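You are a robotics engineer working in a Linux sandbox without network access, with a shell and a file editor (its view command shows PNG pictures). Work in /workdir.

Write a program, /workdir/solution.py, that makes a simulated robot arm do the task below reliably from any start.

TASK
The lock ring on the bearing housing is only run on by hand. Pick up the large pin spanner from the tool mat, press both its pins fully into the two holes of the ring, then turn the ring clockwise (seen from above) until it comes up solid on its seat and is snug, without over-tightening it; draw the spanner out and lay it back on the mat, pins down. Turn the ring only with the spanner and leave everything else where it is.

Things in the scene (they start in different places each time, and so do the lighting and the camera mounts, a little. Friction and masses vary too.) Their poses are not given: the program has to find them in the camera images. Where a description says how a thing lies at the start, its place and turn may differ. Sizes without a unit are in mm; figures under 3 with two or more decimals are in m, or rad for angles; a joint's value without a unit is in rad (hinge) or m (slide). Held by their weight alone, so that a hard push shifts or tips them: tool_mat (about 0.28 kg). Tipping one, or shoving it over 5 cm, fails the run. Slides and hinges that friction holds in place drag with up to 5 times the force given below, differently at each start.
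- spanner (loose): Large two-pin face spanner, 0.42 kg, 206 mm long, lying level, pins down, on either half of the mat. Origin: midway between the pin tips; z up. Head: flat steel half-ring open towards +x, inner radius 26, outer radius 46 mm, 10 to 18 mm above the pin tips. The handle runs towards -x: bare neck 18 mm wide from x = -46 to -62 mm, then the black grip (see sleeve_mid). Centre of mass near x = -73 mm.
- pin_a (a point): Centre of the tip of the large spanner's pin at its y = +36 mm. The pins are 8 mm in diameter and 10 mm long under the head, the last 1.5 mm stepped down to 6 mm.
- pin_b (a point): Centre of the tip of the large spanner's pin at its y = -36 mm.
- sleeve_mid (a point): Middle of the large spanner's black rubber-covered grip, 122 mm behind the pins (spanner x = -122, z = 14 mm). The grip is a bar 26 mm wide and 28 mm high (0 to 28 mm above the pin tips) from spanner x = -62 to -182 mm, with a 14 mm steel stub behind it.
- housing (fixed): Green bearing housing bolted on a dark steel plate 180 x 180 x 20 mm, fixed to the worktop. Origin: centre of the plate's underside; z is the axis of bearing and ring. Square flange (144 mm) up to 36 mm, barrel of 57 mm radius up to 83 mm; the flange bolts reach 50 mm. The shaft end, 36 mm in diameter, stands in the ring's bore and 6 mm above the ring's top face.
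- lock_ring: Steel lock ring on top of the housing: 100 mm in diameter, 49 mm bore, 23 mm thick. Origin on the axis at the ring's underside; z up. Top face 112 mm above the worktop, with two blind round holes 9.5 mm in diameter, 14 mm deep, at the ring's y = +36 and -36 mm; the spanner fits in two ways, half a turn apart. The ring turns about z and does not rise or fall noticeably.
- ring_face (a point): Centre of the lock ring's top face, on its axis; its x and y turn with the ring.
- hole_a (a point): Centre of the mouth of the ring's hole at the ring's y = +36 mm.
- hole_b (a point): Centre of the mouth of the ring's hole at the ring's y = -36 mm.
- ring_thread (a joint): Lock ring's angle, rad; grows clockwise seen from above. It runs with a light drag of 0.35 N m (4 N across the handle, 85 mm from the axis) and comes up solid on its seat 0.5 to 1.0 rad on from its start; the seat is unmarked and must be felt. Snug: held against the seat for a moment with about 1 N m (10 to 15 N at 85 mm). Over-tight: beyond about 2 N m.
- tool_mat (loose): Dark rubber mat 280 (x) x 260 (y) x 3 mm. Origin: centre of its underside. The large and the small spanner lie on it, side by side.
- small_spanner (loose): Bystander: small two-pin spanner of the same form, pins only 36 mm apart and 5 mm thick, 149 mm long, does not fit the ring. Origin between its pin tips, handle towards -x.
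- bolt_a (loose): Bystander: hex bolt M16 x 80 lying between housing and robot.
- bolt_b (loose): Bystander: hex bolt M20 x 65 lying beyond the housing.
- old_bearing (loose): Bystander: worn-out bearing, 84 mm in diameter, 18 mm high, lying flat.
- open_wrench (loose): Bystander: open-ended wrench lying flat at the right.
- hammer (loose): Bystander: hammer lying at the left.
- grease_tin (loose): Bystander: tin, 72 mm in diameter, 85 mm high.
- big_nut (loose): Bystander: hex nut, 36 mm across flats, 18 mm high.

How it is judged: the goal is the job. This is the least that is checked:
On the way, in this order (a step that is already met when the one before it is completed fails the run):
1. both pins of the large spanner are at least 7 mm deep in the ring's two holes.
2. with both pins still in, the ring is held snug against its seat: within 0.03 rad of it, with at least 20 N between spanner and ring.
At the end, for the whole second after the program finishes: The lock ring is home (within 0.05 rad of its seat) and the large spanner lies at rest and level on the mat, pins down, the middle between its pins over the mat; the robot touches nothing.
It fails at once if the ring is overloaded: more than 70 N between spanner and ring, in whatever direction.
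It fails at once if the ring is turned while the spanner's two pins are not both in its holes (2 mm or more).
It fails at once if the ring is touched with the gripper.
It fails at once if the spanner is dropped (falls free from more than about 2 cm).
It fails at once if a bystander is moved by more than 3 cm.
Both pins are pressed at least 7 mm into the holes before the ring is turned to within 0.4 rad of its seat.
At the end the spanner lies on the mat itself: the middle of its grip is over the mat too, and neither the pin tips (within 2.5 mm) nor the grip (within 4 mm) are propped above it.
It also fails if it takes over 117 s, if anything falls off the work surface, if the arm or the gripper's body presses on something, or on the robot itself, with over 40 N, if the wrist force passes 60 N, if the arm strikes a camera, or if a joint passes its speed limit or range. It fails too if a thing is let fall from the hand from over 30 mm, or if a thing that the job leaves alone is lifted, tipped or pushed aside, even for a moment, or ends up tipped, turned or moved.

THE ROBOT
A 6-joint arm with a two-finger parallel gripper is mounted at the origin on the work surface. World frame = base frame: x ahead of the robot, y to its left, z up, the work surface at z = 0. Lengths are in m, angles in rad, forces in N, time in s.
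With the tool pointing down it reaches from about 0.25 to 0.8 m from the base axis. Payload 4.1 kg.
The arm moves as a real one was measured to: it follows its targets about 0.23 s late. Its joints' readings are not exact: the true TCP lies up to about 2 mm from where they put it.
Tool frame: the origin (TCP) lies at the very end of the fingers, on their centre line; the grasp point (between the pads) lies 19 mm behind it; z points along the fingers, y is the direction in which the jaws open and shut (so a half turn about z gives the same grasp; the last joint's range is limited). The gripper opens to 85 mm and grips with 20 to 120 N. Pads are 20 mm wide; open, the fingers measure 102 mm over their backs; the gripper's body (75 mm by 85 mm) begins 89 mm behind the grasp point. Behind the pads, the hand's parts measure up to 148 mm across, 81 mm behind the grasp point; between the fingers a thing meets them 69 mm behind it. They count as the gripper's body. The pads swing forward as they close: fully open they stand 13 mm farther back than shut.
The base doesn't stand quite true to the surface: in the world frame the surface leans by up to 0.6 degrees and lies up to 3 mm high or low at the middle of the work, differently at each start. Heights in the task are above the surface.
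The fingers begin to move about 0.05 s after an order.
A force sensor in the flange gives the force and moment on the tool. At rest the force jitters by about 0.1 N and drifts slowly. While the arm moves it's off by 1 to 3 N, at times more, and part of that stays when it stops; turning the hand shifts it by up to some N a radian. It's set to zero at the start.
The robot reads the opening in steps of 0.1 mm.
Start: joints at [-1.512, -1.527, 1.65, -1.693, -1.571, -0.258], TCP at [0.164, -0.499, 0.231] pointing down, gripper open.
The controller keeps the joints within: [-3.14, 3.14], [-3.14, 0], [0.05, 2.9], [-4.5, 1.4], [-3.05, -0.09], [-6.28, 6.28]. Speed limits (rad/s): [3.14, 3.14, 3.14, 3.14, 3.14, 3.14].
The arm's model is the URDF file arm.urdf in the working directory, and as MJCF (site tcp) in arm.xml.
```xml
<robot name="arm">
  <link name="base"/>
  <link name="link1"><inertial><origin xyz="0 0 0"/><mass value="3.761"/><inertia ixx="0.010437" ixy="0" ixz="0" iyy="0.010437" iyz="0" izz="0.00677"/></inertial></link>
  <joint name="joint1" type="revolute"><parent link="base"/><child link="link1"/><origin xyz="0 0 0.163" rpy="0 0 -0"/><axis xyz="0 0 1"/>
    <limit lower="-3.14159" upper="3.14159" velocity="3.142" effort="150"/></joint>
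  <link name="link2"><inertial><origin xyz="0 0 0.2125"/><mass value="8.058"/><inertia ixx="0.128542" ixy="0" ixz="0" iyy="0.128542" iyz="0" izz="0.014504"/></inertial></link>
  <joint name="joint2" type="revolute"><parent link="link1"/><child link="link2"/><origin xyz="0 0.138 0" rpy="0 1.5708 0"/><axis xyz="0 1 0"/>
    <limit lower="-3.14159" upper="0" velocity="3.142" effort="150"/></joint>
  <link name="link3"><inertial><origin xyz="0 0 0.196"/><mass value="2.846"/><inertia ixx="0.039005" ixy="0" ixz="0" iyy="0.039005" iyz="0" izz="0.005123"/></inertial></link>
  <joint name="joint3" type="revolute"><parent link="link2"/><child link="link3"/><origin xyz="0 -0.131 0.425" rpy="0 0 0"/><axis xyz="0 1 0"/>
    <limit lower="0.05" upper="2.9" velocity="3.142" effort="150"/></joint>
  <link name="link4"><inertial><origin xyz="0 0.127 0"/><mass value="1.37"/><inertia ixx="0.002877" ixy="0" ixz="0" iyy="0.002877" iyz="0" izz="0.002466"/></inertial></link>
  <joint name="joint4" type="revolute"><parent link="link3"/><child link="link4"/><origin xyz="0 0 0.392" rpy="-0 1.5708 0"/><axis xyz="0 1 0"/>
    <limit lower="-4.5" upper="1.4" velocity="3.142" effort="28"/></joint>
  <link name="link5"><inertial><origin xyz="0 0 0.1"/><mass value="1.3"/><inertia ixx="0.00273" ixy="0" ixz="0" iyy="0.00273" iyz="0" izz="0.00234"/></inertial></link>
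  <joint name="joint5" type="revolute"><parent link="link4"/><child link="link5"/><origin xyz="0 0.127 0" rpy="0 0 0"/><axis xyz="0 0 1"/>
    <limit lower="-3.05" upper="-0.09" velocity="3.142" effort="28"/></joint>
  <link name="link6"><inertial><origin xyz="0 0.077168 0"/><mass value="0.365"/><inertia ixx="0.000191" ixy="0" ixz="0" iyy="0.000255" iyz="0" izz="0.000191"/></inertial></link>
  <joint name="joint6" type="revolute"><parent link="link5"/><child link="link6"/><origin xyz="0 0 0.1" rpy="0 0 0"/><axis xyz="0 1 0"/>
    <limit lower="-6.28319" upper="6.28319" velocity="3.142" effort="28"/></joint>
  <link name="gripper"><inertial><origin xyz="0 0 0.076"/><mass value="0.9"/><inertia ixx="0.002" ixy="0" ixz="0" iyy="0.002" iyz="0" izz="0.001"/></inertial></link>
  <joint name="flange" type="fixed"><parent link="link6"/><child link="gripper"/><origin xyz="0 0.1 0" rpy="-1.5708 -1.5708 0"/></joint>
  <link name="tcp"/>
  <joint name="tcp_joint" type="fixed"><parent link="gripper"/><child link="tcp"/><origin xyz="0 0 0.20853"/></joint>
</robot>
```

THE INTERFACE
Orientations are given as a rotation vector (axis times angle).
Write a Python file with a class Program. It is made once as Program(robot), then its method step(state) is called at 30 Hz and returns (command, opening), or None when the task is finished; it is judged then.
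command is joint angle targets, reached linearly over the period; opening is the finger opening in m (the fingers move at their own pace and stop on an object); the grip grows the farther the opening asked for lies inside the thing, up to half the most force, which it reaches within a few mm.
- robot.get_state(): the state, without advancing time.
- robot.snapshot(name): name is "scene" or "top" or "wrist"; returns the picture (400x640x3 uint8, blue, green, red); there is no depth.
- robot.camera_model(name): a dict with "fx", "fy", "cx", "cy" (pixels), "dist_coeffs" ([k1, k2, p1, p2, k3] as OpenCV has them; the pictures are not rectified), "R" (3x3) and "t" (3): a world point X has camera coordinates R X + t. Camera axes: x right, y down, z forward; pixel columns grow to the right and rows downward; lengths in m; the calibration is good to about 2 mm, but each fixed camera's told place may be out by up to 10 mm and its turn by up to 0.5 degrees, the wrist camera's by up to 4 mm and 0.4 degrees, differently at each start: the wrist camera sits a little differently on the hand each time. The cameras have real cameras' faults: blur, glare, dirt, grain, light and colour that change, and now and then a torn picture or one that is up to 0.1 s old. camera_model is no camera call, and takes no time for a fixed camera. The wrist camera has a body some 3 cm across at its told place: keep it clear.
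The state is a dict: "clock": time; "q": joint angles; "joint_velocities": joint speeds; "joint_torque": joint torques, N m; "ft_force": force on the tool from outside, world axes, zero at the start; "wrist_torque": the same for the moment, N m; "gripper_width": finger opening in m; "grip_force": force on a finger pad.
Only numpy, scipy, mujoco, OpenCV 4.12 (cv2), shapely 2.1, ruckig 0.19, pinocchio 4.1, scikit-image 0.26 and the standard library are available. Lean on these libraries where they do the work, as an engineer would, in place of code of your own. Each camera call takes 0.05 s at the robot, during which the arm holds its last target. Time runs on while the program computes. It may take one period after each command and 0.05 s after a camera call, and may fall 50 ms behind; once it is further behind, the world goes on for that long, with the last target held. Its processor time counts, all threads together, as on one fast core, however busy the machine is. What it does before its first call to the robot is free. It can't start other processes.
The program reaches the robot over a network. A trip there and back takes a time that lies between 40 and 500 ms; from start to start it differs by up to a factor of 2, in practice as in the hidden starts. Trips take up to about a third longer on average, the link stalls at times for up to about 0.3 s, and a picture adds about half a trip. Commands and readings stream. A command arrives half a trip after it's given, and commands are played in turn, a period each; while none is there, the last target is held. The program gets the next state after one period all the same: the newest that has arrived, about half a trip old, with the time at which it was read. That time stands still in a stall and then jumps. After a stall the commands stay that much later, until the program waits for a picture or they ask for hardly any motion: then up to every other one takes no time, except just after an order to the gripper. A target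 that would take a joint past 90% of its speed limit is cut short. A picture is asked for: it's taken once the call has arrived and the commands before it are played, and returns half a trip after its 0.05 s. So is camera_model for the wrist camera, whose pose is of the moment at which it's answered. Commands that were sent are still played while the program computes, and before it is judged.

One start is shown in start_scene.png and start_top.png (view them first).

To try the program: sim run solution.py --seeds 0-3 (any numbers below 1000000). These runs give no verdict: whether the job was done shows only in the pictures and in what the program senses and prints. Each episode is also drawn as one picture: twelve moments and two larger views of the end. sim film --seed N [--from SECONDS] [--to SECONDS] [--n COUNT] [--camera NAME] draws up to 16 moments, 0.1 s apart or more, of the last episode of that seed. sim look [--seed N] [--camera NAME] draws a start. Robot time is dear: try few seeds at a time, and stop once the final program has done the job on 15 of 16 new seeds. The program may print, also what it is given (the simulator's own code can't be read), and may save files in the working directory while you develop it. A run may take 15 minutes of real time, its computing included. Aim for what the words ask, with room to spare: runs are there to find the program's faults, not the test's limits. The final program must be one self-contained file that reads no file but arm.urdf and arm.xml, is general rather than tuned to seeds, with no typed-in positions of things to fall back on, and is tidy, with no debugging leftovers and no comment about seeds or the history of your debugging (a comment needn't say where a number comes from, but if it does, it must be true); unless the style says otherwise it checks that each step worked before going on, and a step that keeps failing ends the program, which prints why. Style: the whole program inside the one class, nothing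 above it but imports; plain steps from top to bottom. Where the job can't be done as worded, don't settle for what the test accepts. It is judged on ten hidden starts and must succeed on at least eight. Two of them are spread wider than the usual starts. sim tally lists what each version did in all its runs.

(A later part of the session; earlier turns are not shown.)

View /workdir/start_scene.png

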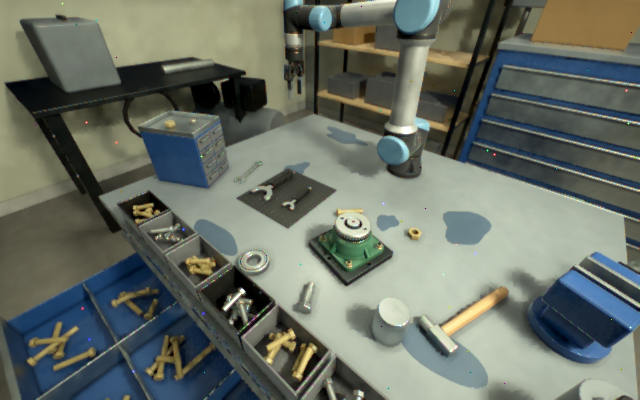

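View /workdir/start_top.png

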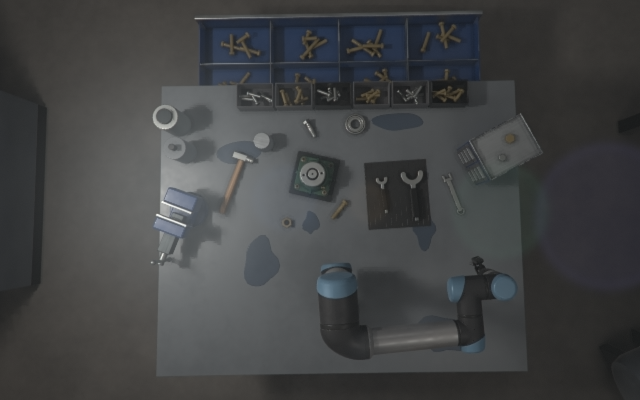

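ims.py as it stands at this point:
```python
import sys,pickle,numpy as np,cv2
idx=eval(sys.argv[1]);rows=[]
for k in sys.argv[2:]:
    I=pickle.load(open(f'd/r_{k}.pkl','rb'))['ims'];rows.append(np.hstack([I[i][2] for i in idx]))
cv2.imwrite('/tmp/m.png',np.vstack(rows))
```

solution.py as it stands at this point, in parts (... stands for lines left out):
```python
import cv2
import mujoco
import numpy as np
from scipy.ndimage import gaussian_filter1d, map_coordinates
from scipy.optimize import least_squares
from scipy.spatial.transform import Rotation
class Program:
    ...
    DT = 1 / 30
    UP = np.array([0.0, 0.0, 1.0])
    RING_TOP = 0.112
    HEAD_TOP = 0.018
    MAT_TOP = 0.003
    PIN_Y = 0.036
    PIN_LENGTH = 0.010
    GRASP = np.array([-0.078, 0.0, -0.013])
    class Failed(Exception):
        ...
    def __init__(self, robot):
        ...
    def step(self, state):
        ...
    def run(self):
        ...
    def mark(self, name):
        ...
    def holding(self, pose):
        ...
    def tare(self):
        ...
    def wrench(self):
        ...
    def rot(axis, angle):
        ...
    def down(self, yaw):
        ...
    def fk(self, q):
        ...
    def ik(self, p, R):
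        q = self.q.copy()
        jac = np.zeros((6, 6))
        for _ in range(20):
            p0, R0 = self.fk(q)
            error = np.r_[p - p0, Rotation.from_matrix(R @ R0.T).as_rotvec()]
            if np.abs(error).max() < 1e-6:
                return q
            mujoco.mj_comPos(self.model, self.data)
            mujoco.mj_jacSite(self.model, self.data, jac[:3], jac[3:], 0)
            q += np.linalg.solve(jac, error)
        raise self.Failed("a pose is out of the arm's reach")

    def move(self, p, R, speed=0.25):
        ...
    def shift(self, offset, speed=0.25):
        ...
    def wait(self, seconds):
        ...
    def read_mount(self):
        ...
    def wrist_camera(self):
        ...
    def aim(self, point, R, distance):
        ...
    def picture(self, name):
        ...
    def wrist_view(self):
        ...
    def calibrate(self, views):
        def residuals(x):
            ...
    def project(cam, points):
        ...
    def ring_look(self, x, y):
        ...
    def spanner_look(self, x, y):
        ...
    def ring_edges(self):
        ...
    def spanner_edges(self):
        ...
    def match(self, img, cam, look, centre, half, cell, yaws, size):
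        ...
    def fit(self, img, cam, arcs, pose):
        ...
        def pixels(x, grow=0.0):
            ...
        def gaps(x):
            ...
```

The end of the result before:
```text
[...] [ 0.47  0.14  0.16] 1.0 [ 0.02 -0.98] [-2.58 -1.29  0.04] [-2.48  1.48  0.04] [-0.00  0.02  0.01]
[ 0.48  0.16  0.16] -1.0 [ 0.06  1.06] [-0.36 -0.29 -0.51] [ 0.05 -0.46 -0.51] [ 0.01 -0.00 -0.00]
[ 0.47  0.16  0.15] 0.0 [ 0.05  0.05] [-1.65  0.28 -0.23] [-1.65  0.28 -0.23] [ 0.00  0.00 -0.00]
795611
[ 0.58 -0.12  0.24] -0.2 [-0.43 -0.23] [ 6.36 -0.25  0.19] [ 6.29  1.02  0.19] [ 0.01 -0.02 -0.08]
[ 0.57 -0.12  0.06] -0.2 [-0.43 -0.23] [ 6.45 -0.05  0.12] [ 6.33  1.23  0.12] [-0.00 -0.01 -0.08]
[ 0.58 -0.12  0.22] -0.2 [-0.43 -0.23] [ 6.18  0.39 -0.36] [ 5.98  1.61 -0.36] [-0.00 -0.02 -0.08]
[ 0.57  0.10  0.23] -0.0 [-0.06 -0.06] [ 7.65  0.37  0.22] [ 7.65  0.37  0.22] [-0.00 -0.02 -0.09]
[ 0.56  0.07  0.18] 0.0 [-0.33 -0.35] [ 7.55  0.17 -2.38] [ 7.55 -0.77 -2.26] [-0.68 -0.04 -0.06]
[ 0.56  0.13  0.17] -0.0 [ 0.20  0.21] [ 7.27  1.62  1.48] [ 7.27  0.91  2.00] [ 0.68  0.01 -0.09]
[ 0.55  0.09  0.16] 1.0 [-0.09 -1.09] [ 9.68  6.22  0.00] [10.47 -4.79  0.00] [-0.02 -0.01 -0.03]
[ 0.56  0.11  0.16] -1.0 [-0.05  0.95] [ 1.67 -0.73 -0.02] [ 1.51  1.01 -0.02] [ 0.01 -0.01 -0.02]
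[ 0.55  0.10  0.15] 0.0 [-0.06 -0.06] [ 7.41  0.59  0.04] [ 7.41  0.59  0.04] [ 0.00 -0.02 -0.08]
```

```bash
cd /workdir; cat > solution.py <<'E'
import cv2
import mujoco
import numpy as np
from scipy.ndimage import gaussian_filter1d, map_coordinates
from scipy.optimize import least_squares
from scipy.spatial.transform import Rotation


class Program:
    """Snugs the lock ring with the large pin spanner and lays the spanner back.

    The job is the generator run(); each yield in it is one control period.
    A "pose" is [x, y, z, yaw] of a level thing. Units are m, rad, N and s.
    """

    DT = 1 / 30
    UP = np.array([0.0, 0.0, 1.0])
    RISE = np.array([0.0, 0.0, 1.0, 0.0])

    RING_TOP = 0.112  # above the worktop
    MAT_TOP = 0.003
    HEAD_TOP = 0.018  # above the pin tips
    PIN_Y = 0.036
    PIN_LENGTH = 0.010

    # Outlines as arcs: y of the centre, radius, first and last angle in degrees, +1 if the
    # steel is inside the arc, number of points, and the group that shares one edge offset.
    RING_ARCS = [(PIN_Y, 0.00475, 0, 348, -1, 30, 0), (-PIN_Y, 0.00475, 0, 348, -1, 30, 0),
                 (0, 0.0245, 0, 348, -1, 30, 1)]
    HEAD_ARCS = [(PIN_Y, 0.010, -90, 90, 1, 22, 0), (-PIN_Y, 0.010, -90, 90, 1, 22, 0),
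                 (0, 0.046, 90, 160, 1, 35, 0), (0, 0.046, 200, 270, 1, 35, 0),
                 (0, 0.026, 90, 270, -1, 45, 0)]

    LEVER = 0.078  # from the pins back to the grasp, near the centre of mass
    FINGER_GAP = 0.005  # between fingertips and mat at the grasp
    OPEN, SHUT = 0.052, 0.010
    CARRY = 0.040  # pin tips above the ring's face in transit

    SNUG = 1.05  # N m
    SEAT_STIFFNESS = 65.0  # N m/rad of seat, grasp and arm together
    REACTION = 0.65  # from giving a command to reading its effect
    SEAT_RANGE = (0.46, 1.06)  # turn of the hand within which the seat lies, with play
    SEAT_DEADLINE = 90.0  # leaves time to snug the ring and lay the spanner back

    class Failed(Exception):
        """A step did not work."""

    def __init__(self, robot):
        cv2.setNumThreads(1)
        self.model = mujoco.MjModel.from_xml_path("arm.xml")
        self.data = mujoco.MjData(self.model)
        self.ring = dict(name="lock ring", template=self.ring_template, arcs=self.RING_ARCS,
                         height=self.RING_TOP, yaws=np.arange(-1.2, 1.95, 0.1), far=0.09, near=0.056)
        self.head = dict(name="large spanner", template=self.spanner_template, arcs=self.HEAD_ARCS,
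                         height=self.MAT_TOP + self.HEAD_TOP, yaws=np.arange(-3.1, 3.15, 0.1), far=0.2, near=0.07)
        self.robot = robot
        self.states = [robot.get_state()]
        self.q = np.array(self.states[0]["q"])
        self.opening = 0.085
        self.job = self.run()

    def step(self, state):
        self.states.append(state)
        try:
            next(self.job)
        except StopIteration:
            return None
        except self.Failed as reason:
            print("Gave up:", reason)
            return None
        return self.q.copy(), self.opening

    def run(self):
        ring_guesses, head_guesses = self.survey()
        ring = yield from self.find(self.ring, ring_guesses)
        ring = yield from self.study_ring(ring)
        self.calibrate_force_sensor()
        head = yield from self.find(self.head, head_guesses)
        rest = yield from self.pick_up(head)
        yield from self.carry(ring + 0.003 * self.RISE, ring[2] + self.CARRY)
        yield from self.insert(ring)
        yield from self.tighten()
        yield from self.draw_out(ring)
        yield from self.carry(rest + 0.006 * self.RISE, ring[2] + self.CARRY)
        yield from self.lay_down(rest)
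        print("Done: the ring is snug and the spanner is back on the mat.")

    # ---- The steps

    def survey(self):
        """Likely poses of the ring and of the spanner's head from the fixed cameras, best first."""
        self.lens = self.robot.camera_model("wrist")
        p, R = self.fk(self.q)
        self.mount = self.lens["R"] @ R, self.lens["R"] @ p + self.lens["t"]
        views = [(self.picture(name), self.robot.camera_model(name)) for name in ("top", "scene")]
        guesses = []
        for thing in (self.ring, self.head):
            peaks = [peak for img, cam in views
                     for peak in self.match(img, cam, thing["template"], thing["far"], [(0.3, 0.8), (-0.47, 0.47)],
                                            thing["height"], thing["yaws"], cell=0.004, count=3)]
            peaks.sort(key=lambda peak: -peak[1])
            guesses.append([pose for pose, _ in peaks if np.hypot(*pose[:2]) < 0.88][:4])
        return guesses

    def find(self, thing, guesses):
        """Visits the guesses, high above the bench, until the wrist camera confirms one."""
        for guess in guesses:
            yield from self.aim(guess, self.down(guess[3]), 0.36 - guess[2] / 2)
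            pose = yield from self.measure(thing, guess, spread=0.05, yaws=thing["yaws"])
            if pose is not None and abs(pose[2] - thing["height"]) < 0.02:
                return pose
        raise self.Failed(f"the {thing['name']} was not found")

    def study_ring(self, ring):
        """Calibrates the wrist camera on three views of the ring; the last one fixes the ring's pose."""
        views = []
        for turn, roll, distance in ((-0.9, 0.0, 0.26), (0.0, 0.4, 0.27), (0.0, 0.0, 0.23)):
            R = self.down(ring[3] + turn) @ self.rot("x", roll)
            for aside in (0.0, 0.02, -0.02):
                yield from self.aim(ring[:3] + aside * R[:, 1], R, distance)
                pose = yield from self.measure(self.ring, ring, confirm=len(views) == 2)
                if pose is not None:
                    break
            else:
                raise self.Failed("the ring's holes cannot be made out")
            views.append((pose, self.wrist_camera()))
        ring = self.calibrate_camera(views)
        yield from self.shift(0.03 * self.UP)
        return ring

    def pick_up(self, head):
        """Grasps the spanner and sees how it sits in the hand. Returns the pose its pin tips had."""
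        for _ in range(3):
            yield from self.move(*self.grasp_for(head + 0.04 * self.RISE))
            seen = yield from self.measure(self.head, head)
            if seen is None:
                continue
            head = seen
            yield from self.move(*self.grasp_for(head), speed=0.05)
            yield from self.wait(0.3)
            yield from self.set_fingers(self.SHUT)
            if 0.018 < self.states[-1]["gripper_width"] < 0.028 and self.states[-1]["grip_force"] > 30:
                break
            yield from self.set_fingers(self.OPEN)
        else:
            raise self.Failed("the spanner could not be grasped")
        yield from self.shift(0.015 * self.UP, speed=0.04)
        held = yield from self.measure(self.head, head + 0.014 * self.RISE, confirm=True)
        if held is None or abs(held[2] - head[2] - 0.014) > 0.005:
            raise self.Failed("the spanner did not come up level with the hand")
        self.pins = held - self.HEAD_TOP * self.RISE
        p, R = self.fk(self.q)
        back = self.rot("z", -held[3])
        self.hand_on_spanner = back @ (p - self.pins[:3]), back @ R
        return head - self.HEAD_TOP * self.RISE

    def carry(self, goal, height):
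        """Takes the pin tips up to the height, across, and down to the goal."""
        yield from self.move_pins(np.r_[self.pins[:2], height, self.pins[3]])
        yield from self.move_pins(np.r_[goal[:2], height, goal[3]])
        yield from self.move_pins(goal, speed=0.12)
        if self.states[-1]["gripper_width"] < 0.018:
            raise self.Failed("the spanner is no longer in the hand")

    def insert(self, ring):
        """Lowers the pins until the head bears on the ring; if they catch on the way, tries close by."""
        for dx, dy in ((0, 0), (0, 1), (0, -1), (1, 0), (-1, 0), (1, 1), (-1, -1), (1, -1), (-1, 1)):
            above = ring + np.r_[self.rot("z", ring[3]) @ [0.001 * dx, 0.001 * dy, 0.003], 0]
            yield from self.move_pins(above)
            yield from self.tare()
            touched = yield from self.lower(ring[2] - self.PIN_LENGTH + 0.0005, speed=0.003, force=2.0)
            if not touched:
                touched = yield from self.lower(ring[2] - self.PIN_LENGTH - 0.005, speed=0.0012, force=2.0)
            depth = ring[2] - self.pins[2]
            if not touched:
                raise self.Failed("the spanner's head did not meet the ring")
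            if depth > self.PIN_LENGTH - 0.0015:
                print(f"Pins pressed in: {depth * 1000:.1f} mm of travel below the ring's face.")
                yield from self.move_pins(self.pins + 0.0005 * self.RISE)
                return
            print(f"The pins caught after {depth * 1000:.1f} mm.")
            yield from self.move_pins(above, speed=0.03)
        raise self.Failed("the pins do not go into the holes")

    def tighten(self):
        """Runs the ring down, feels for the seat as a rise of torque above the drag, and snugs it."""
        start = self.pins[3]
        torques = []
        while start - self.pins[3] < self.SEAT_RANGE[0]:
            torques.append((yield from self.turn(0.15)))
            if torques[-1] > 2.1:
                yield from self.unload()
                raise self.Failed("the ring jams well short of its seat")
        while start - self.pins[3] < self.SEAT_RANGE[1] + 0.15:
            drag = np.median(torques[-90:])
            # The torque goes on rising for the reaction time, so the more drag, the slower.
            gentle = (1.4 - drag) / (self.SEAT_STIFFNESS * self.REACTION)
            left = self.SEAT_RANGE[1] - (start - self.pins[3])
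            in_time = left / max(self.SEAT_DEADLINE - self.states[-1]["clock"], 2.0)
            torques.append((yield from self.turn(np.clip(max(gentle, in_time), 0.01, 0.022))))
            if torques[-1] > drag + 0.12:
                held = yield from self.snug(max(self.SNUG, drag + 0.25))
                if held is not None:
                    print(f"Seat after {start - self.pins[3]:.2f} rad: drag {drag:.2f} N m, held with {held:.2f} N m.")
                    return
                torques += [self.load()[1]] * 30
        yield from self.unload()
        raise self.Failed("the ring did not come up on a seat")

    def snug(self, target):
        """Holds the target torque for a moment and returns it as measured; None if the ring runs on."""
        first = self.pins[3] = self.pins[3] + self.lead()
        yield from self.move_pins_now()
        yield from self.wait(self.REACTION)
        held = []
        while len(held) < 25:
            rate = 0.9 * (target - self.load()[1]) / self.SEAT_STIFFNESS
            torque = yield from self.turn(np.clip(rate, -0.01, 0.01))
            if torque > target - 0.08:
                held.append(torque)
            if first - self.pins[3] > 0.03:
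                return None
        return np.mean(held)

    def unload(self):
        """Turns back until the pins stand free in their holes."""
        for _ in range(120):
            if (yield from self.turn(-0.02)) < 0.2:
                return
        raise self.Failed("the pins do not come free in their holes")

    def draw_out(self, ring):
        """Lifts the pins clear of the ring, pausing to give way sideways whenever they bind."""
        yield from self.unload()
        for _ in range(240):
            if self.load()[0][2] > -4.0:
                self.pins[2] += 0.008 * self.DT
            yield from self.turn(0.0)
            if self.pins[2] > ring[2] + 0.005:
                return
        raise self.Failed("the pins stick in the holes")

    def lay_down(self, rest):
        """Lowers the spanner until the mat bears it, lets go, and checks how it lies."""
        yield from self.tare()
        if not (yield from self.lower(rest[2] - 0.006, speed=0.003, force=4.0)):
            raise self.Failed("the spanner did not meet the mat")
        yield from self.set_fingers(self.OPEN)
        yield from self.shift(0.05 * self.UP, speed=0.1)
        head = rest + self.HEAD_TOP * self.RISE
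        seen = yield from self.measure(self.head, head)
        if seen is None or np.any(abs(seen - head) > [0.01, 0.01, 0.0025, 0.1]):
            raise self.Failed("the spanner does not lie on the mat as it did")

    # ---- Moving by feel

    def calibrate_force_sensor(self):
        """Fits the part of the sensor's reading that turns with the empty hand."""
        still = [s for s in self.states if np.abs(s["joint_velocities"]).max() < 0.02]
        turns = [self.fk(s["q"])[1] for s in still]
        design = np.vstack([np.c_[R, np.eye(3)] for R in turns])
        self.force_offset = np.linalg.lstsq(design, np.ravel([s["ft_force"] for s in still]), rcond=1e-3)[0][:3]
        yaws = np.unwrap([self.yaw_of(R) for R in turns])
        self.moment_slope = np.polyfit(yaws, [s["wrist_torque"][2] for s in still], 1)[0]

    def reading(self, count):
        """Force and moment about the vertical over the last periods, less what turns with the hand."""
        R = self.fk(self.states[-1]["q"])[1]
        mean = np.mean([np.r_[s["ft_force"], s["wrist_torque"][2]] for s in self.states[-count:]], axis=0)
        return mean - np.r_[R @ self.force_offset, self.moment_slope * self.yaw_of(R)]

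    def tare(self):
        """Zeroes the force sensor once the arm has come to rest."""
        yield from self.wait(0.4)
        for _ in range(45):
            if max(np.abs(s["joint_velocities"]).max() for s in self.states[-8:]) < 0.02:
                break
            yield
        self.zero = self.reading(6)

    def load(self):
        """Force on the spanner in its own axes, and the torque with which it turns the ring clockwise."""
        *force, moment = self.reading(3) - self.zero
        force = self.rot("z", -self.pins[3] - self.lead()) @ force
        return force, moment + np.cross(self.hand_on_spanner[0], force)[2]

    def lead(self):
        """How far the commanded hand is turned clockwise beyond the hand as last read."""
        return self.yaw_of(self.fk(self.states[-1]["q"])[1] @ self.fk(self.q)[1].T)

    def lower(self, floor, speed, force):
        """Lowers the pin tips to the floor. On meeting the force, goes back to where it was met and returns True."""
        while self.pins[2] > floor:
            if self.load()[0][2] > force:
                self.pins[2] += self.fk(self.states[-1]["q"])[0][2] - self.fk(self.q)[0][2]
                yield from self.move_pins_now()
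                return True
            self.pins[2] -= speed * self.DT
            yield from self.move_pins_now()
        return False

    def turn(self, rate):
        """One period of turning clockwise about the pins, giving way to side forces. Returns the torque."""
        force, torque = self.load()
        # Part of the torque comes from pushing the handle across, so the grasp need not carry it all.
        excess = force + [0.0, 0.4 * torque / self.LEVER, 0.0]
        # Waiting for the readings to catch up bounds the overshoot when the link stalls.
        if self.lead() < max(rate * self.REACTION, 0.004):
            self.pins[:3] += self.rot("z", self.pins[3]) @ (excess * [7e-5, 1e-4, 0.0]) * self.DT
            self.pins[3] -= rate * self.DT
        yield from self.move_pins_now()
        return torque

    # ---- Moving freely

    @staticmethod
    def rot(axis, angle):
        return Rotation.from_euler(axis, angle).as_matrix()

    @staticmethod
    def yaw_of(R):
        return np.arctan2(R[1, 0], R[0, 0])

    def down(self, yaw):
        """The hand pointing down, with its x axis, and so its camera, towards the yaw."""
        return self.rot("z", yaw) @ np.diag([1.0, -1.0, -1.0])

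    def grasp_for(self, head):
        offset = [-self.LEVER, 0.0, self.FINGER_GAP - self.HEAD_TOP]
        return head[:3] + self.rot("z", head[3]) @ offset, self.down(head[3])

    def hand_for(self, pins):
        turn = self.rot("z", pins[3])
        return pins[:3] + turn @ self.hand_on_spanner[0], turn @ self.hand_on_spanner[1]

    def fk(self, q):
        self.data.qpos[:] = q
        mujoco.mj_kinematics(self.model, self.data)
        return self.data.site_xpos[0].copy(), self.data.site_xmat[0].reshape(3, 3).copy()

    def ik(self, p, R):
        q = self.q.copy()
        jacobian = np.zeros((6, 6))
        low, high = self.model.jnt_range.T
        for _ in range(20):
            p0, R0 = self.fk(q)
            error = np.r_[p - p0, Rotation.from_matrix(R @ R0.T).as_rotvec()]
            if np.abs(error).max() < 1e-6 and np.all((low < q) & (q < high)):
                return q
            mujoco.mj_comPos(self.model, self.data)
            mujoco.mj_jacSite(self.model, self.data, jacobian[:3], jacobian[3:], 0)
            q += np.linalg.solve(jacobian, error)
        raise self.Failed("a pose is out of the arm's reach")

    def move(self, p, R, speed=0.25):
        """Moves the hand along a straight line with minimum jerk."""
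        p0, R0 = self.fk(self.q)
        turn = Rotation.from_matrix(R @ R0.T).as_rotvec()
        duration = 0.4 + max(np.linalg.norm(p - p0) / speed, np.linalg.norm(turn) / 0.9)
        for u in np.linspace(0, 1, int(duration / self.DT) + 1)[1:]:
            s = u**3 * (10 - 15 * u + 6 * u * u)
            self.q = self.ik(p0 + s * (p - p0), Rotation.from_rotvec(s * turn).as_matrix() @ R0)
            yield

    def shift(self, offset, speed=0.25):
        p, R = self.fk(self.q)
        yield from self.move(p + offset, R, speed)

    def aim(self, point, R, distance):
        """Brings the point onto the wrist camera's axis, at the distance."""
        yield from self.move(point[:3] - R @ self.mount[0].T @ (distance * self.UP - self.mount[1]), R)

    def move_pins(self, pins, speed=0.25):
        self.pins = pins.copy()
        yield from self.move(*self.hand_for(pins), speed)

    def move_pins_now(self):
        self.q = self.ik(*self.hand_for(self.pins))
        yield

    def set_fingers(self, opening):
        """Moves the fingers gently and waits until they have arrived or grip firmly."""
        for self.opening in np.linspace(self.opening, opening, 20):
            yield
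        for _ in range(45):
            state = self.states[-1]
            if abs(state["gripper_width"] - opening) < 0.004 or (opening == self.SHUT and state["grip_force"] > 50):
                break
            yield

    def wait(self, seconds):
        for _ in range(round(seconds / self.DT)):
            yield

    # ---- Seeing

    def picture(self, name):
        return self.robot.snapshot(name).astype(np.float32).mean(axis=2)

    def wrist_camera(self):
        p, R = self.fk(self.robot.get_state()["q"])
        turn = self.mount[0] @ R.T
        return dict(self.lens, R=turn, t=self.mount[1] - turn @ p)

    def measure(self, thing, guess, spread=0.02, yaws=None, confirm=False):
        """The thing's pose from the wrist camera, or None. To confirm it, two pictures must agree."""
        if yaws is None:
            yaws = guess[3] + np.linspace(-0.1, 0.1, 5)
        area = guess[:2, None] + [-spread, spread]
        yield from self.wait(0.7)
        poses = []
        for _ in range(5 if confirm else 3):
            img, cam = self.picture("wrist"), self.wrist_camera()
            (pose, _), = self.match(img, cam, thing["template"], thing["near"], area, guess[2], yaws, cell=0.002, count=1)
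            pose, share = self.fit_outline(img, cam, thing["arcs"], pose)
            if share < 0.75:
                continue
            if not confirm:
                return pose
            for other in poses:
                if np.all(abs(pose - other) < [0.0003, 0.0003, 0.001, 0.006]):
                    return (pose + other) / 2
            poses.append(pose)
        return None

    def calibrate_camera(self, views):
        """Corrects the camera's mount so that views of one thing agree. Returns the last pose, corrected."""
        def corrected(x, pose, cam):
            return Rotation.from_rotvec(x[3:6]).apply(cam["R"] @ pose[:3] + cam["t"]) + x[:3] - cam["t"]

        def residuals(x):
            gaps = np.array([corrected(x, pose, cam) - cam["R"] @ x[6:] for pose, cam in views])
            return np.r_[np.ravel(gaps / [0.0002, 0.0002, 0.0006]), x[:3] / 0.003, x[3:6] / 0.004]

        pose, cam = views[-1]
        x = least_squares(residuals, np.r_[np.zeros(6), pose[:3]]).x
        if np.abs(x[:3]).max() > 0.009:
            raise self.Failed("the wrist camera's views of the ring do not agree")
        back = Rotation.from_rotvec(-x[3:6]).as_matrix()
        self.mount = back @ self.mount[0], back @ (self.mount[1] - x[:3])
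        return np.r_[cam["R"].T @ corrected(x, pose, cam), pose[3] + (cam["R"].T @ x[3:6])[2]]

    @staticmethod
    def project(cam, points):
        local = points @ cam["R"].T + cam["t"]
        x, y = local[..., 0] / local[..., 2], local[..., 1] / local[..., 2]
        k1, k2, p1, p2, k3 = cam["dist_coeffs"]
        r2 = x * x + y * y
        scale = 1 + r2 * (k1 + r2 * (k2 + r2 * k3)) + 2 * (p1 * y + p2 * x)
        return np.stack([(x * scale + p2 * r2) * cam["fx"] + cam["cx"],
                         (y * scale + p1 * r2) * cam["fy"] + cam["cy"]], axis=-1)

    def ring_template(self, x, y):
        """Brightness of the ring seen from above, and where it counts."""
        r = np.hypot(x, y)
        gap = (r > 0.018) & (r < 0.0245)
        holes = np.hypot(x, abs(y) - self.PIN_Y) < 0.00475
        return (r < 0.050) & ~gap & ~holes, r < 0.085

    def spanner_template(self, x, y):
        """Brightness of the large spanner on the mat, and where it counts."""
        r = np.hypot(x, y)
        head = ((r > 0.026) & (r < 0.046) & (x < 0)) | (np.hypot(x, abs(y) - self.PIN_Y) < 0.010)
        neck = (x > -0.062) & (x < -0.040) & (abs(y) < 0.009)
        grip = (x > -0.182) & (x < -0.062) & (abs(y) < 0.013)
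        stub = (x > -0.196) & (x < -0.182) & (abs(y) < 0.008)
        return (head | neck | stub) - 0.2 * grip, (r < 0.06) | ((x > -0.2) & (x < 0) & (abs(y) < 0.03))

    def match(self, img, cam, template, size, area, height, yaws, cell, count):
        """The best (pose, score) pairs of a template in the picture, rectified onto a level plane."""
        n = int(size / cell)
        xs, ys = (np.arange(low - size, high + size, cell) for low, high in area)
        plane = np.stack(np.broadcast_arrays(xs[:, None], ys[None], height), axis=-1)
        flat = cv2.remap(img, self.project(cam, plane).astype(np.float32), None, cv2.INTER_LINEAR,
                         borderMode=cv2.BORDER_REPLICATE)
        u, v = np.mgrid[-n:n + 1, -n:n + 1] * cell
        scores = []
        for c, s in zip(np.cos(yaws), np.sin(yaws)):
            shade, mask = np.float32(template(c * u + s * v, c * v - s * u))
            scores.append(cv2.matchTemplate(flat, shade, cv2.TM_CCOEFF_NORMED, mask=mask))
        scores = np.where(np.abs(scores) <= 1, scores, 0)  # blank patches have no defined score
        peaks = []
        for _ in range(count):
            k, i, j = np.unravel_index(scores.argmax(), scores.shape)
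            peaks.append((np.array([xs[i + n], ys[j + n], height, yaws[k]]), scores[k, i, j]))
            scores[:, max(i - 10, 0):i + 11, max(j - 10, 0):j + 11] = 0
        return peaks

    def fit_outline(self, img, cam, arcs, pose):
        """Fits a bright thing's arcs to the picture's edges. Returns the pose and the share that fits."""
        points, normals, groups = [], [], []
        for y, radius, first, last, outward, count, group in arcs:
            for angle in np.radians(np.linspace(first, last, count)):
                ray = np.array([np.cos(angle), np.sin(angle), 0])
                points.append([0, y, 0] + radius * ray)
                normals.append(outward * ray)
                groups.append(group)
        points, normals, groups = np.array(points), np.array(normals), np.array(groups)

        def pixels(x, grow=0.0):
            outline = points + (x[4 + groups, None] + grow) * normals
            return self.project(cam, outline @ self.rot("z", x[3]).T + x[:3])

        def gaps(x):
            return ((pixels(x) - edge) * across).sum(axis=1)[found]

        x = np.r_[pose, np.zeros(groups.max() + 1)]
        for reach in (8, 4, 3):
            start = pixels(x)
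            across = pixels(x, 1e-4) - start
            across /= np.linalg.norm(across, axis=1, keepdims=True)
            steps = np.arange(-reach - 3, reach + 3.01, 0.25)
            rays = start[:, None] + steps[:, None] * across[:, None]
            profile = map_coordinates(img, [rays[..., 1], rays[..., 0]], order=1, cval=np.nan)
            fall = np.nan_to_num(-gaussian_filter1d(profile, 3, axis=1, order=1))[:, 12:-12]
            best, strength = fall.argmax(axis=1), fall.max(axis=1)
            found = (strength > 0.25 * np.percentile(strength, 75)) & (best > 0) & (best < fall.shape[1] - 1)
            if found.mean() < 0.3:
                return pose, 0.0
            edge = start + steps[12 + best, None] * across
            x = least_squares(gaps, x, loss="cauchy", f_scale=0.5, x_scale="jac", max_nfev=60).x
        return x[:4], (abs(gaps(x)) < 1).sum() / len(points)
E
cat > wrap.txt <<'E'


import pickle
_P = Program
class Program(_P):
    def __init__(self, robot):
        self.L = dict(st=[], marks=[], ims=[], fits=[])
        self.zero = np.zeros(4)
        super().__init__(robot)
        self.key = int(abs(robot.camera_model('top')['t'][0]) * 1e7)
        print('key', self.key)
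        for n in 'find study_ring pick_up carry insert tighten snug unload draw_out lay_down set_fingers lower'.split():
            def w(*a, _n=n, _f=getattr(self, n), **k):
                self.L['marks'].append((_n, len(self.L['st'])))
                return (yield from _f(*a, **k))
            setattr(self, n, w)
    def picture(self, n):
        g = super().picture(n)
        self.L['ims'].append((n, len(self.L['st']), g.astype(np.uint8), self.wrist_camera() if n == 'wrist' else self.robot.camera_model(n), self.robot.get_state()['q']))
        return g
    def fit_outline(self, *a):
        r = super().fit_outline(*a); self.L['fits'].append(r); return r
    def step(self, st):
        r = super().step(st)
        ld = np.r_[self.load()] if hasattr(self, 'hand_on_spanner') else np.zeros(4)
        self.L['st'].append(dict(st, qc=self.q.copy(), load=ld, pins=getattr(self, 'pins', np.zeros(4)).copy(), lead=self.lead()))
        if r is None or len(self.L['st']) % 600 == 0:
            pickle.dump(self.L, open(f'd/r_{self.key}.pkl', 'wb'))
        if r is None:
            M = dict(self.L['marks'][::-1]); A = np.array([s['load'] for s in self.L['st']]); F = self.L['fits']
            print('shares', [round(float(f[1]), 2) for f in F], 'snugs', sum(m[0] == 'snug' for m in self.L['marks']))
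            print({k: round(self.L['st'][v]['clock'], 1) for k, v in sorted(M.items(), key=lambda a: a[1]) if k in 'pick_up insert tighten snug draw_out lay_down'})
            if 'lay_down' in M:
                pk = lambda a, b: np.abs(A[a:b]).max(0).round(2)
                print('peak Fxyz,T: insert', pk(M['lower'], M['tighten']), 'turn', pk(M['tighten'], M['draw_out']), 'out', pk(M['draw_out'] + 70, M['draw_out'] + 130), 'lay', pk(M['lay_down'] + 50, None))
        return r
E
cat > plot.py <<'E'
import sys,pickle,numpy as np,cv2
rows=[]
for k in sys.argv[1:]:
    L=pickle.load(open(f'd/r_{k}.pkl','rb'));M=dict(L['marks'][::-1]);a=M['lower'];S=L['st'][a:]
    H,W=330,1800;im=np.full((H,W,3),255,np.uint8);X=np.arange(len(S))*W/len(S)
    y=lambda v:H*0.68-v*90
    for v in np.arange(-1,2.6,.5):cv2.line(im,(0,int(y(v))),(W,int(y(v))),(220,220,220));cv2.putText(im,f'{v}',(0,int(y(v))),0,.4,(0,0,0))
    A=np.array([s['load'] for s in S])
    for v,c in((A[:,0]/10,(0,0,255)),(A[:,1]/10,(0,160,0)),(A[:,2]/10,(255,0,0)),(np.array([s['lead'] for s in S])*30,(200,0,200)),(A[:,3],(0,0,0))):
        cv2.polylines(im,[np.c_[X,y(v)].astype(np.int32)],False,c,1,cv2.LINE_AA)
    for j,(n,i) in enumerate(L['marks']):
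        if i>=a:x=int(X[min(i-a,len(X)-1)]);cv2.line(im,(x,0),(x,H),(150,150,150));cv2.putText(im,f"{n} {L['st'][i]['clock']:.0f}",(x,12+12*(j%3)),0,.4,(0,0,0))
    cv2.putText(im,k,(600,14),0,.5,(0,0,0));rows.append(im)
cv2.imwrite('/tmp/p.png',np.vstack(rows))
E
cat solution.py wrap.txt > dev.py; sim run dev.py --seeds 0-3; python plot.py 478527 206577 590090 470961
```

View /tmp/p.png

```text
seed 0: ran (74.33 s, 2.02 s of it while the program computed)
  peaks (forces smoothed over 0.04 s; joint_speed as a share of its limit): {'wrist_N': 13.52, 'joint_speed': 0.48}
  printed:
    key 478527
    Pins pressed in: 10.3 mm of travel below the ring's face.
    Seat after 0.64 rad: drag 1.07 N m, held with 1.28 N m.
    Done: the ring is snug and the spanner is back on the mat.
    shares [1.0, 1.0, 1.0, 1.0, 1.0, 1.0, 1.0, 0.99, 0.99, 1.0] snugs 1
    {'pick_up': 18.8, 'insert': 30.5, 'tighten': 37.1, 'snug': 55.9, 'draw_out': 58.2, 'lay_down': 66.3}
    peak Fxyz,T: insert [0.96 0.59 3.3  0.05] turn [3.41 9.38 3.01 1.65] out [0.87 0.68 1.08 0.07] lay [ 2.35  3.51 16.73  0.18]
seed 1: ran (75.6 s, 2.02 s of it while the program computed)
  peaks (forces smoothed over 0.04 s; joint_speed as a share of its limit): {'wrist_N': 11.32, 'joint_speed': 0.45}
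  printed:
    key 206577
    Pins pressed in: 11.3 mm of travel below the ring's face.
    Seat after 0.88 rad: drag 0.39 N m, held with 1.05 N m.
    Done: the ring is snug and the spanner is back on the mat.
    shares [1.0, 1.0, 1.0, 1.0, 1.0, 1.0, 0.96, 0.96, 0.95, 0.95] snugs 1
    {'pick_up': 17.0, 'insert': 27.4, 'tighten': 34.7, 'snug': 57.6, 'draw_out': 60.7, 'lay_down': 67.9}
    peak Fxyz,T: insert [1.59 0.78 5.49 0.04] turn [4.53 7.33 4.82 1.29] out [0.65 0.63 1.07 0.05] lay [ 3.65  2.1  14.03  0.24]
seed 2: ran (84.03 s, 2.01 s of it while the program computed)
  peaks (forces smoothed over 0.04 s; joint_speed as a share of its limit): {'wrist_N': 21.22, 'joint_speed': 0.48}
  printed:
    key 590090
    Pins pressed in: 10.8 mm of travel below the ring's face.
    Seat after 0.74 rad: drag 1.01 N m, held with 1.23 N m.
    Done: the ring is snug and the spanner is back on the mat.
    shares [0.98, 1.0, 1.0, 0.98, 0.96, 0.99, 0.92, 0.93, 0.95, 0.98] snugs 1
    {'pick_up': 19.0, 'insert': 31.1, 'tighten': 38.2, 'snug': 65.4, 'draw_out': 67.7, 'lay_down': 75.8}
    peak Fxyz,T: insert [0.73 0.45 3.89 0.04] turn [5.03 9.9  5.93 1.68] out [0.69 0.73 0.87 0.05] lay [ 4.51  3.98 22.95  0.19]
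seed 3: ran (103.66 s, 2.02 s of it while the program computed)
  peaks (forces smoothed over 0.04 s; joint_speed as a share of its limit): {'wrist_N': 20.09, 'joint_speed': 0.46}
  printed:
    key 470961
    Pins pressed in: 10.7 mm of travel below the ring's face.
    Seat after 0.99 rad: drag 1.04 N m, held with 1.28 N m.
    Done: the ring is snug and the spanner is back on the mat.
    shares [0.99, 1.0, 1.0, 0.93, 0.96, 0.99, 0.99, 0.93, 0.94, 0.98] snugs 1
    {'pick_up': 18.1, 'insert': 29.2, 'tighten': 36.0, 'snug': 85.3, 'draw_out': 87.9, 'lay_down': 95.6}
    peak Fxyz,T: insert [1.29 0.5  5.44 0.04] turn [2.   9.36 5.65 1.63] out [0.68 0.35 1.59 0.04] lay [ 5.25  5.22 23.22  0.32]
seed 0 drawn, picture: /workdir/pics/film_27_0.png
seed 1 drawn, picture: /workdir/pics/film_27_1.png
seed 2 drawn, picture: /workdir/pics/film_27_2.png
seed 3 drawn, picture: /workdir/pics/film_27_3.png
4 run
```

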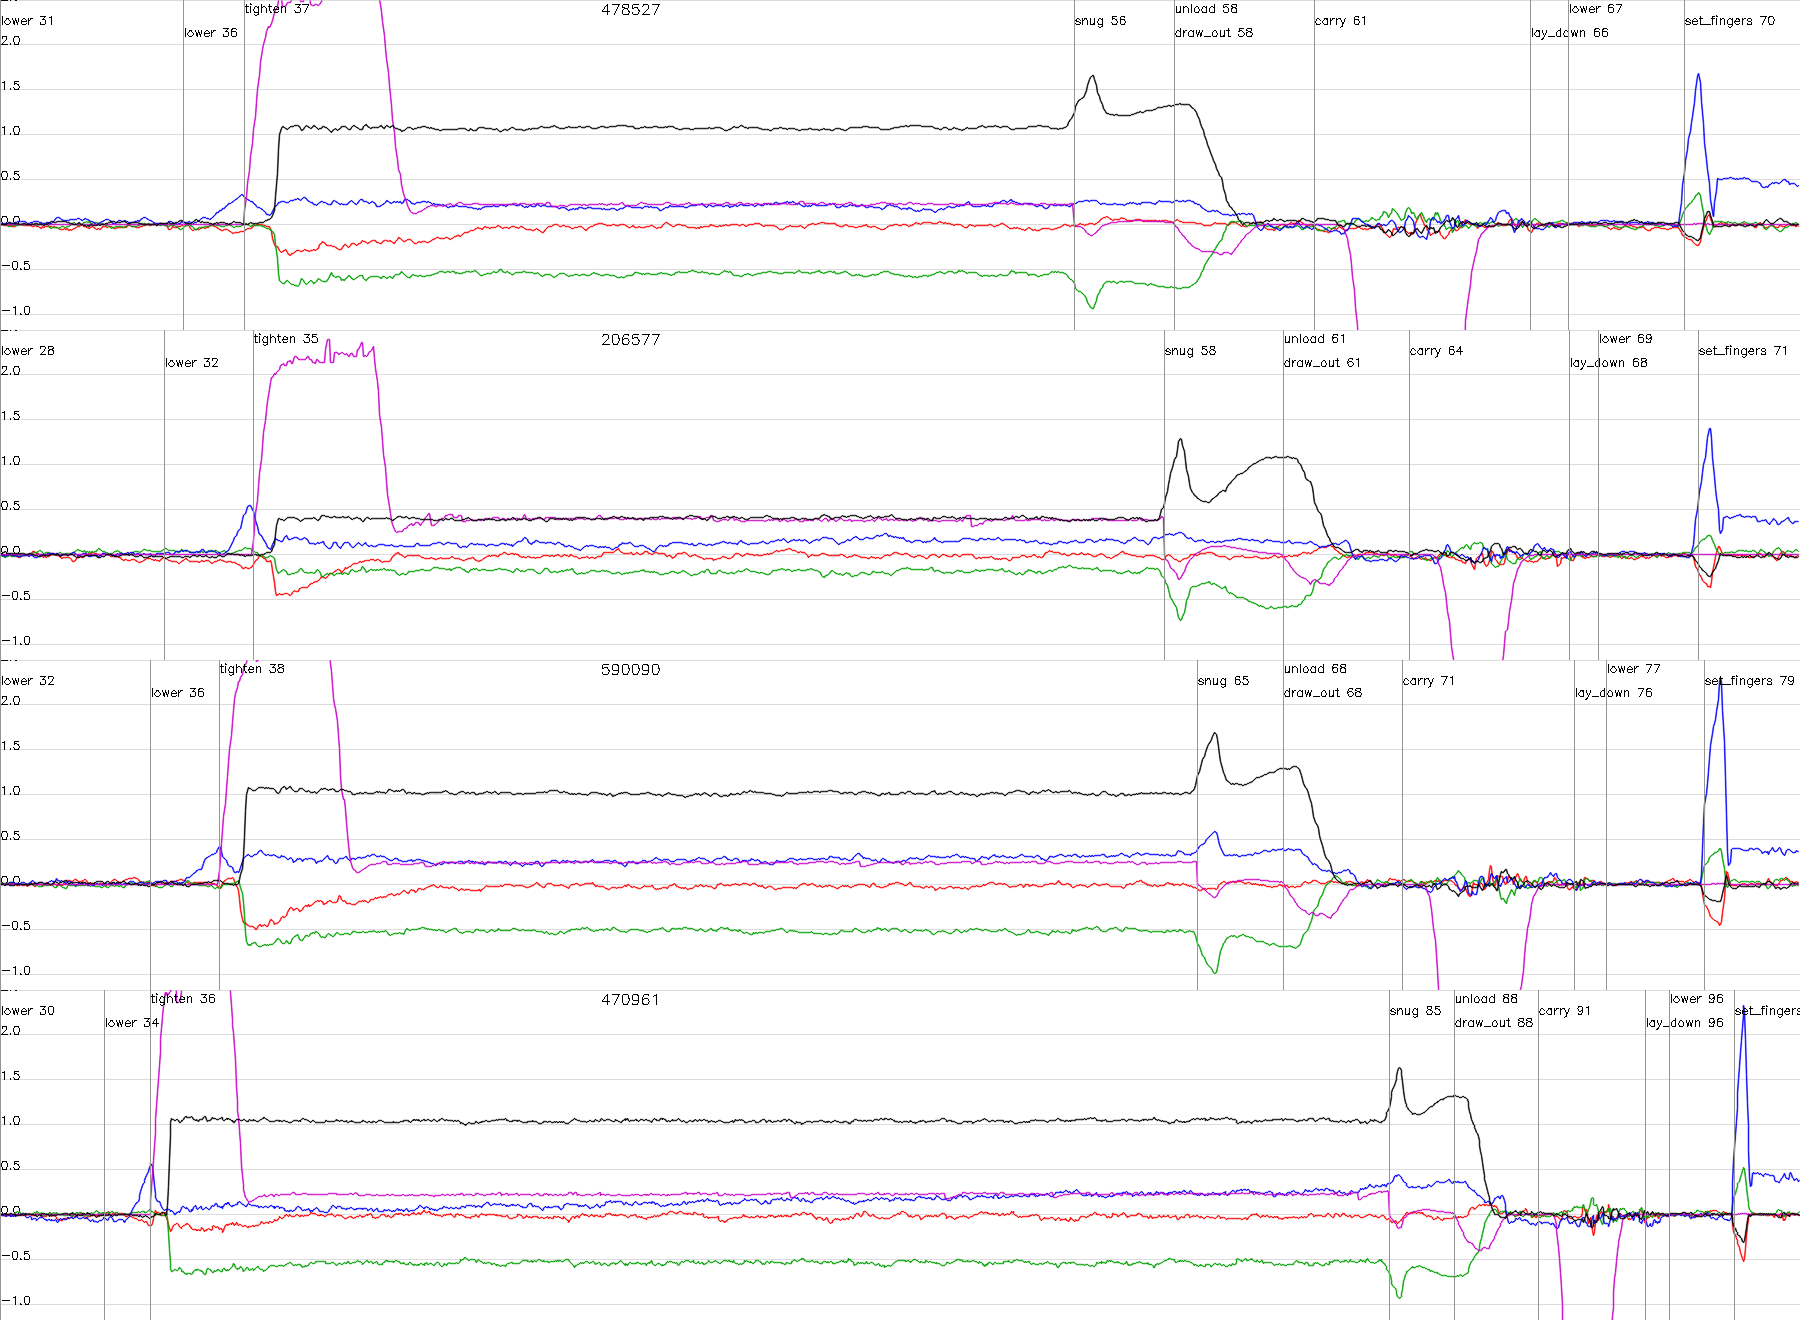

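```bash
cd /workdir; python - <<'E'
s=open('solution.py').read()
def rep(a,b):
    global s
    assert s.count(a)>=1,a
    s=s.replace(a,b)
rep('''    SEAT_RANGE = (0.46, 1.06)  # turn of the hand within which the seat lies, with play
    SEAT_DEADLINE = 90.0 ''','''    SEAT_RANGE = (0.48, 1.06)  # turn of the hand within which the seat lies, with the pins' play
    SEAT_DEADLINE = 94.0 ''')
rep('''            touched = yield from self.lower(ring[2] - self.PIN_LENGTH + 0.0005, speed=0.003, force=2.0)
            if not touched:
                touched = yield from self.lower(ring[2] - self.PIN_LENGTH - 0.005, speed=0.0012, force=2.0)
            depth = ring[2] - self.pins[2]
            if not touched:
                raise self.Failed("the spanner's head did not meet the ring")
''','''            if not (yield from self.lower(ring[2] - self.PIN_LENGTH - 0.001, force=2.0)):
                raise self.Failed("the spanner's head did not meet the ring")
            depth = ring[2] - self.pins[2]
''')
rep("self.pins + 0.0005 * self.RISE","self.pins + 0.0007 * self.RISE")
rep("self.lower(rest[2] - 0.006, speed=0.003, force=4.0)","self.lower(rest[2] + 0.001, force=4.0)")
rep("rest + 0.006 * self.RISE","rest + 0.004 * self.RISE")
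rep('''    def lower(self, floor, speed, force):
        """Lowers the pin tips to the floor. On meeting the force, goes back to where it was met and returns True."""
        while self.pins[2] > floor:''','''    def lower(self, expected, force):
        """Lowers the pin tips, slowly near the expected height, to where the force is met. False if it never is."""
        while self.pins[2] > expected - 0.006:''')
rep("self.pins[2] -= speed * self.DT","self.pins[2] -= (0.003 if self.pins[2] > expected + 0.001 else 0.0013) * self.DT")
rep("0.01, 0.022))))","0.008, 0.022))))")
rep("drag + 0.12","drag + 0.08")
rep('''        first = self.pins[3] = self.pins[3] + self.lead()
        yield from self.move_pins_now()
        yield from self.wait(self.REACTION)
''','''        first = self.pins[3] + self.lead()
        # A short order to turn well back stops the lagging arm sooner than an order to stand.
        for self.pins[3], seconds in ((first + 0.015, 0.07), (first, self.REACTION)):
            yield from self.move_pins_now()
            yield from self.wait(seconds)
''')
rep("speed=0.25","speed=0.32")
open('solution.py','w').write(s)
E
cat > probe2.txt <<'E'

_Q = Program
class Program(_Q):
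    def tighten(self):
        yield from self.move_pins(self.pins + 0.002*self.RISE)
        yield from self.tare()
        p0=self.pins.copy(); Rz=self.rot('z',p0[3]); h0=self.fk(self.states[-1]['q'])[0]; out=[]
        for ax in (0,1):
            for sg in (1,-1):
                while -sg*self.load()[0][ax]<1.2 and np.linalg.norm(self.pins-p0)<0.003:
                    self.pins[:3]+=Rz[:,ax]*sg*0.0007*self.DT
                    yield from self.move_pins_now()
                out.append((self.fk(self.states[-1]['q'])[0]-h0)@Rz[:,ax])
                yield from self.move_pins(p0); yield from self.wait(0.9)
        print('free range +x -x +y -y',(np.array(out)*1e3).round(2))
        for _ in range(60): t=yield from self.turn(0.1)
        print('drag',round(t,2))
        raise self.Failed('probe')
E
cat solution.py wrap.txt probe2.txt > probe2.py; sim run probe2.py --seeds 4-11 | grep -v -e drawn -e printed -e peaks -e Gave
```

View /workdir/pics/film_27_1.png

```text
seed 4: ran (53.46 s, 1.79 s of it while the program computed)
    key 332639
    Pins pressed in: 11.4 mm of travel below the ring's face.
    free range +x -x +y -y [ 0.85 -0.81  1.2  -0.85]
    drag 0.45
    shares [0.96, 0.98, 0.99, 0.98, 0.98, 0.99, 0.97, 0.98, 0.97] snugs 0
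    {'pick_up': 17.5, 'insert': 28.5, 'tighten': 35.6}
seed 5: ran (49.41 s, 1.88 s of it while the program computed)
    key 420150
    Pins pressed in: 11.1 mm of travel below the ring's face.
    free range +x -x +y -y [ 0.33 -0.88  0.27 -1.64]
    drag 1.03
    shares [0.99, 1.0, 1.0, 0.94, 0.94, 1.0, 0.94, 0.97, 0.99] snugs 0
    {'pick_up': 16.4, 'insert': 26.2, 'tighten': 32.8}
seed 6: ran (52.48 s, 1.88 s of it while the program computed)
    key 658677
    Pins pressed in: 10.5 mm of travel below the ring's face.
    free range +x -x +y -y [ 1.02 -0.68  0.83 -1.13]
    drag 0.91
    shares [1.0, 0.99, 0.99, 1.0, 1.0, 1.0, 0.95, 0.92, 0.94] snugs 0
    {'pick_up': 17.7, 'insert': 28.3, 'tighten': 34.5}
seed 7: ran (50.96 s, 1.93 s of it while the program computed)
    key 456226
    Pins pressed in: 11.1 mm of travel below the ring's face.
    free range +x -x +y -y [ 0.85 -0.78  1.07 -0.94]
    drag 1.04
    shares [0.97, 0.98, 1.0, 0.98, 0.99, 0.99, 0.95, 0.94, 0.93] snugs 0
    {'pick_up': 16.8, 'insert': 27.0, 'tighten': 33.6}
seed 8: ran (50.4 s, 1.94 s of it while the program computed)
    key 795611
    Pins pressed in: 10.6 mm of travel below the ring's face.
    free range +x -x +y -y [ 0.63 -0.8   0.66 -1.33]
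    drag 1.04
    shares [1.0, 1.0, 1.0, 1.0, 1.0, 1.0, 0.92, 0.95, 0.99] snugs 0
    {'pick_up': 16.4, 'insert': 26.5, 'tighten': 33.0}
seed 9: ran (49.05 s, 2.02 s of it while the program computed)
    key 309117
    Pins pressed in: 10.4 mm of travel below the ring's face.
    free range +x -x +y -y [ 0.16 -1.02  0.48 -1.23]
    drag 0.99
    shares [1.0, 1.0, 1.0, 0.99, 0.99, 1.0, 0.99, 0.98, 0.97] snugs 0
    {'pick_up': 16.5, 'insert': 26.6, 'tighten': 32.8}
seed 10: ran (53.84 s, 1.91 s of it while the program computed)
    key 609543
    Pins pressed in: 10.7 mm of travel below the ring's face.
    free range +x -x +y -y [ 0.79 -0.78  0.89 -1.07]
    drag 1.04
    shares [1.0, 1.0, 1.0, 1.0, 1.0, 1.0, 0.99, 0.97, 0.93] snugs 0
    {'pick_up': 18.0, 'insert': 29.4, 'tighten': 36.1}
seed 11: ran (50.58 s, 2.0 s of it while the program computed)
    key 300530
    Pins pressed in: 10.7 mm of travel below the ring's face.
    free range +x -x +y -y [ 0.79 -0.7   1.29 -0.74]
    drag 1.03
    shares [1.0, 1.0, 0.99, 1.0, 1.0, 1.0, 1.0, 0.96, 0.96] snugs 0
    {'pick_up': 16.6, 'insert': 27.0, 'tighten': 33.4}
8 run
```

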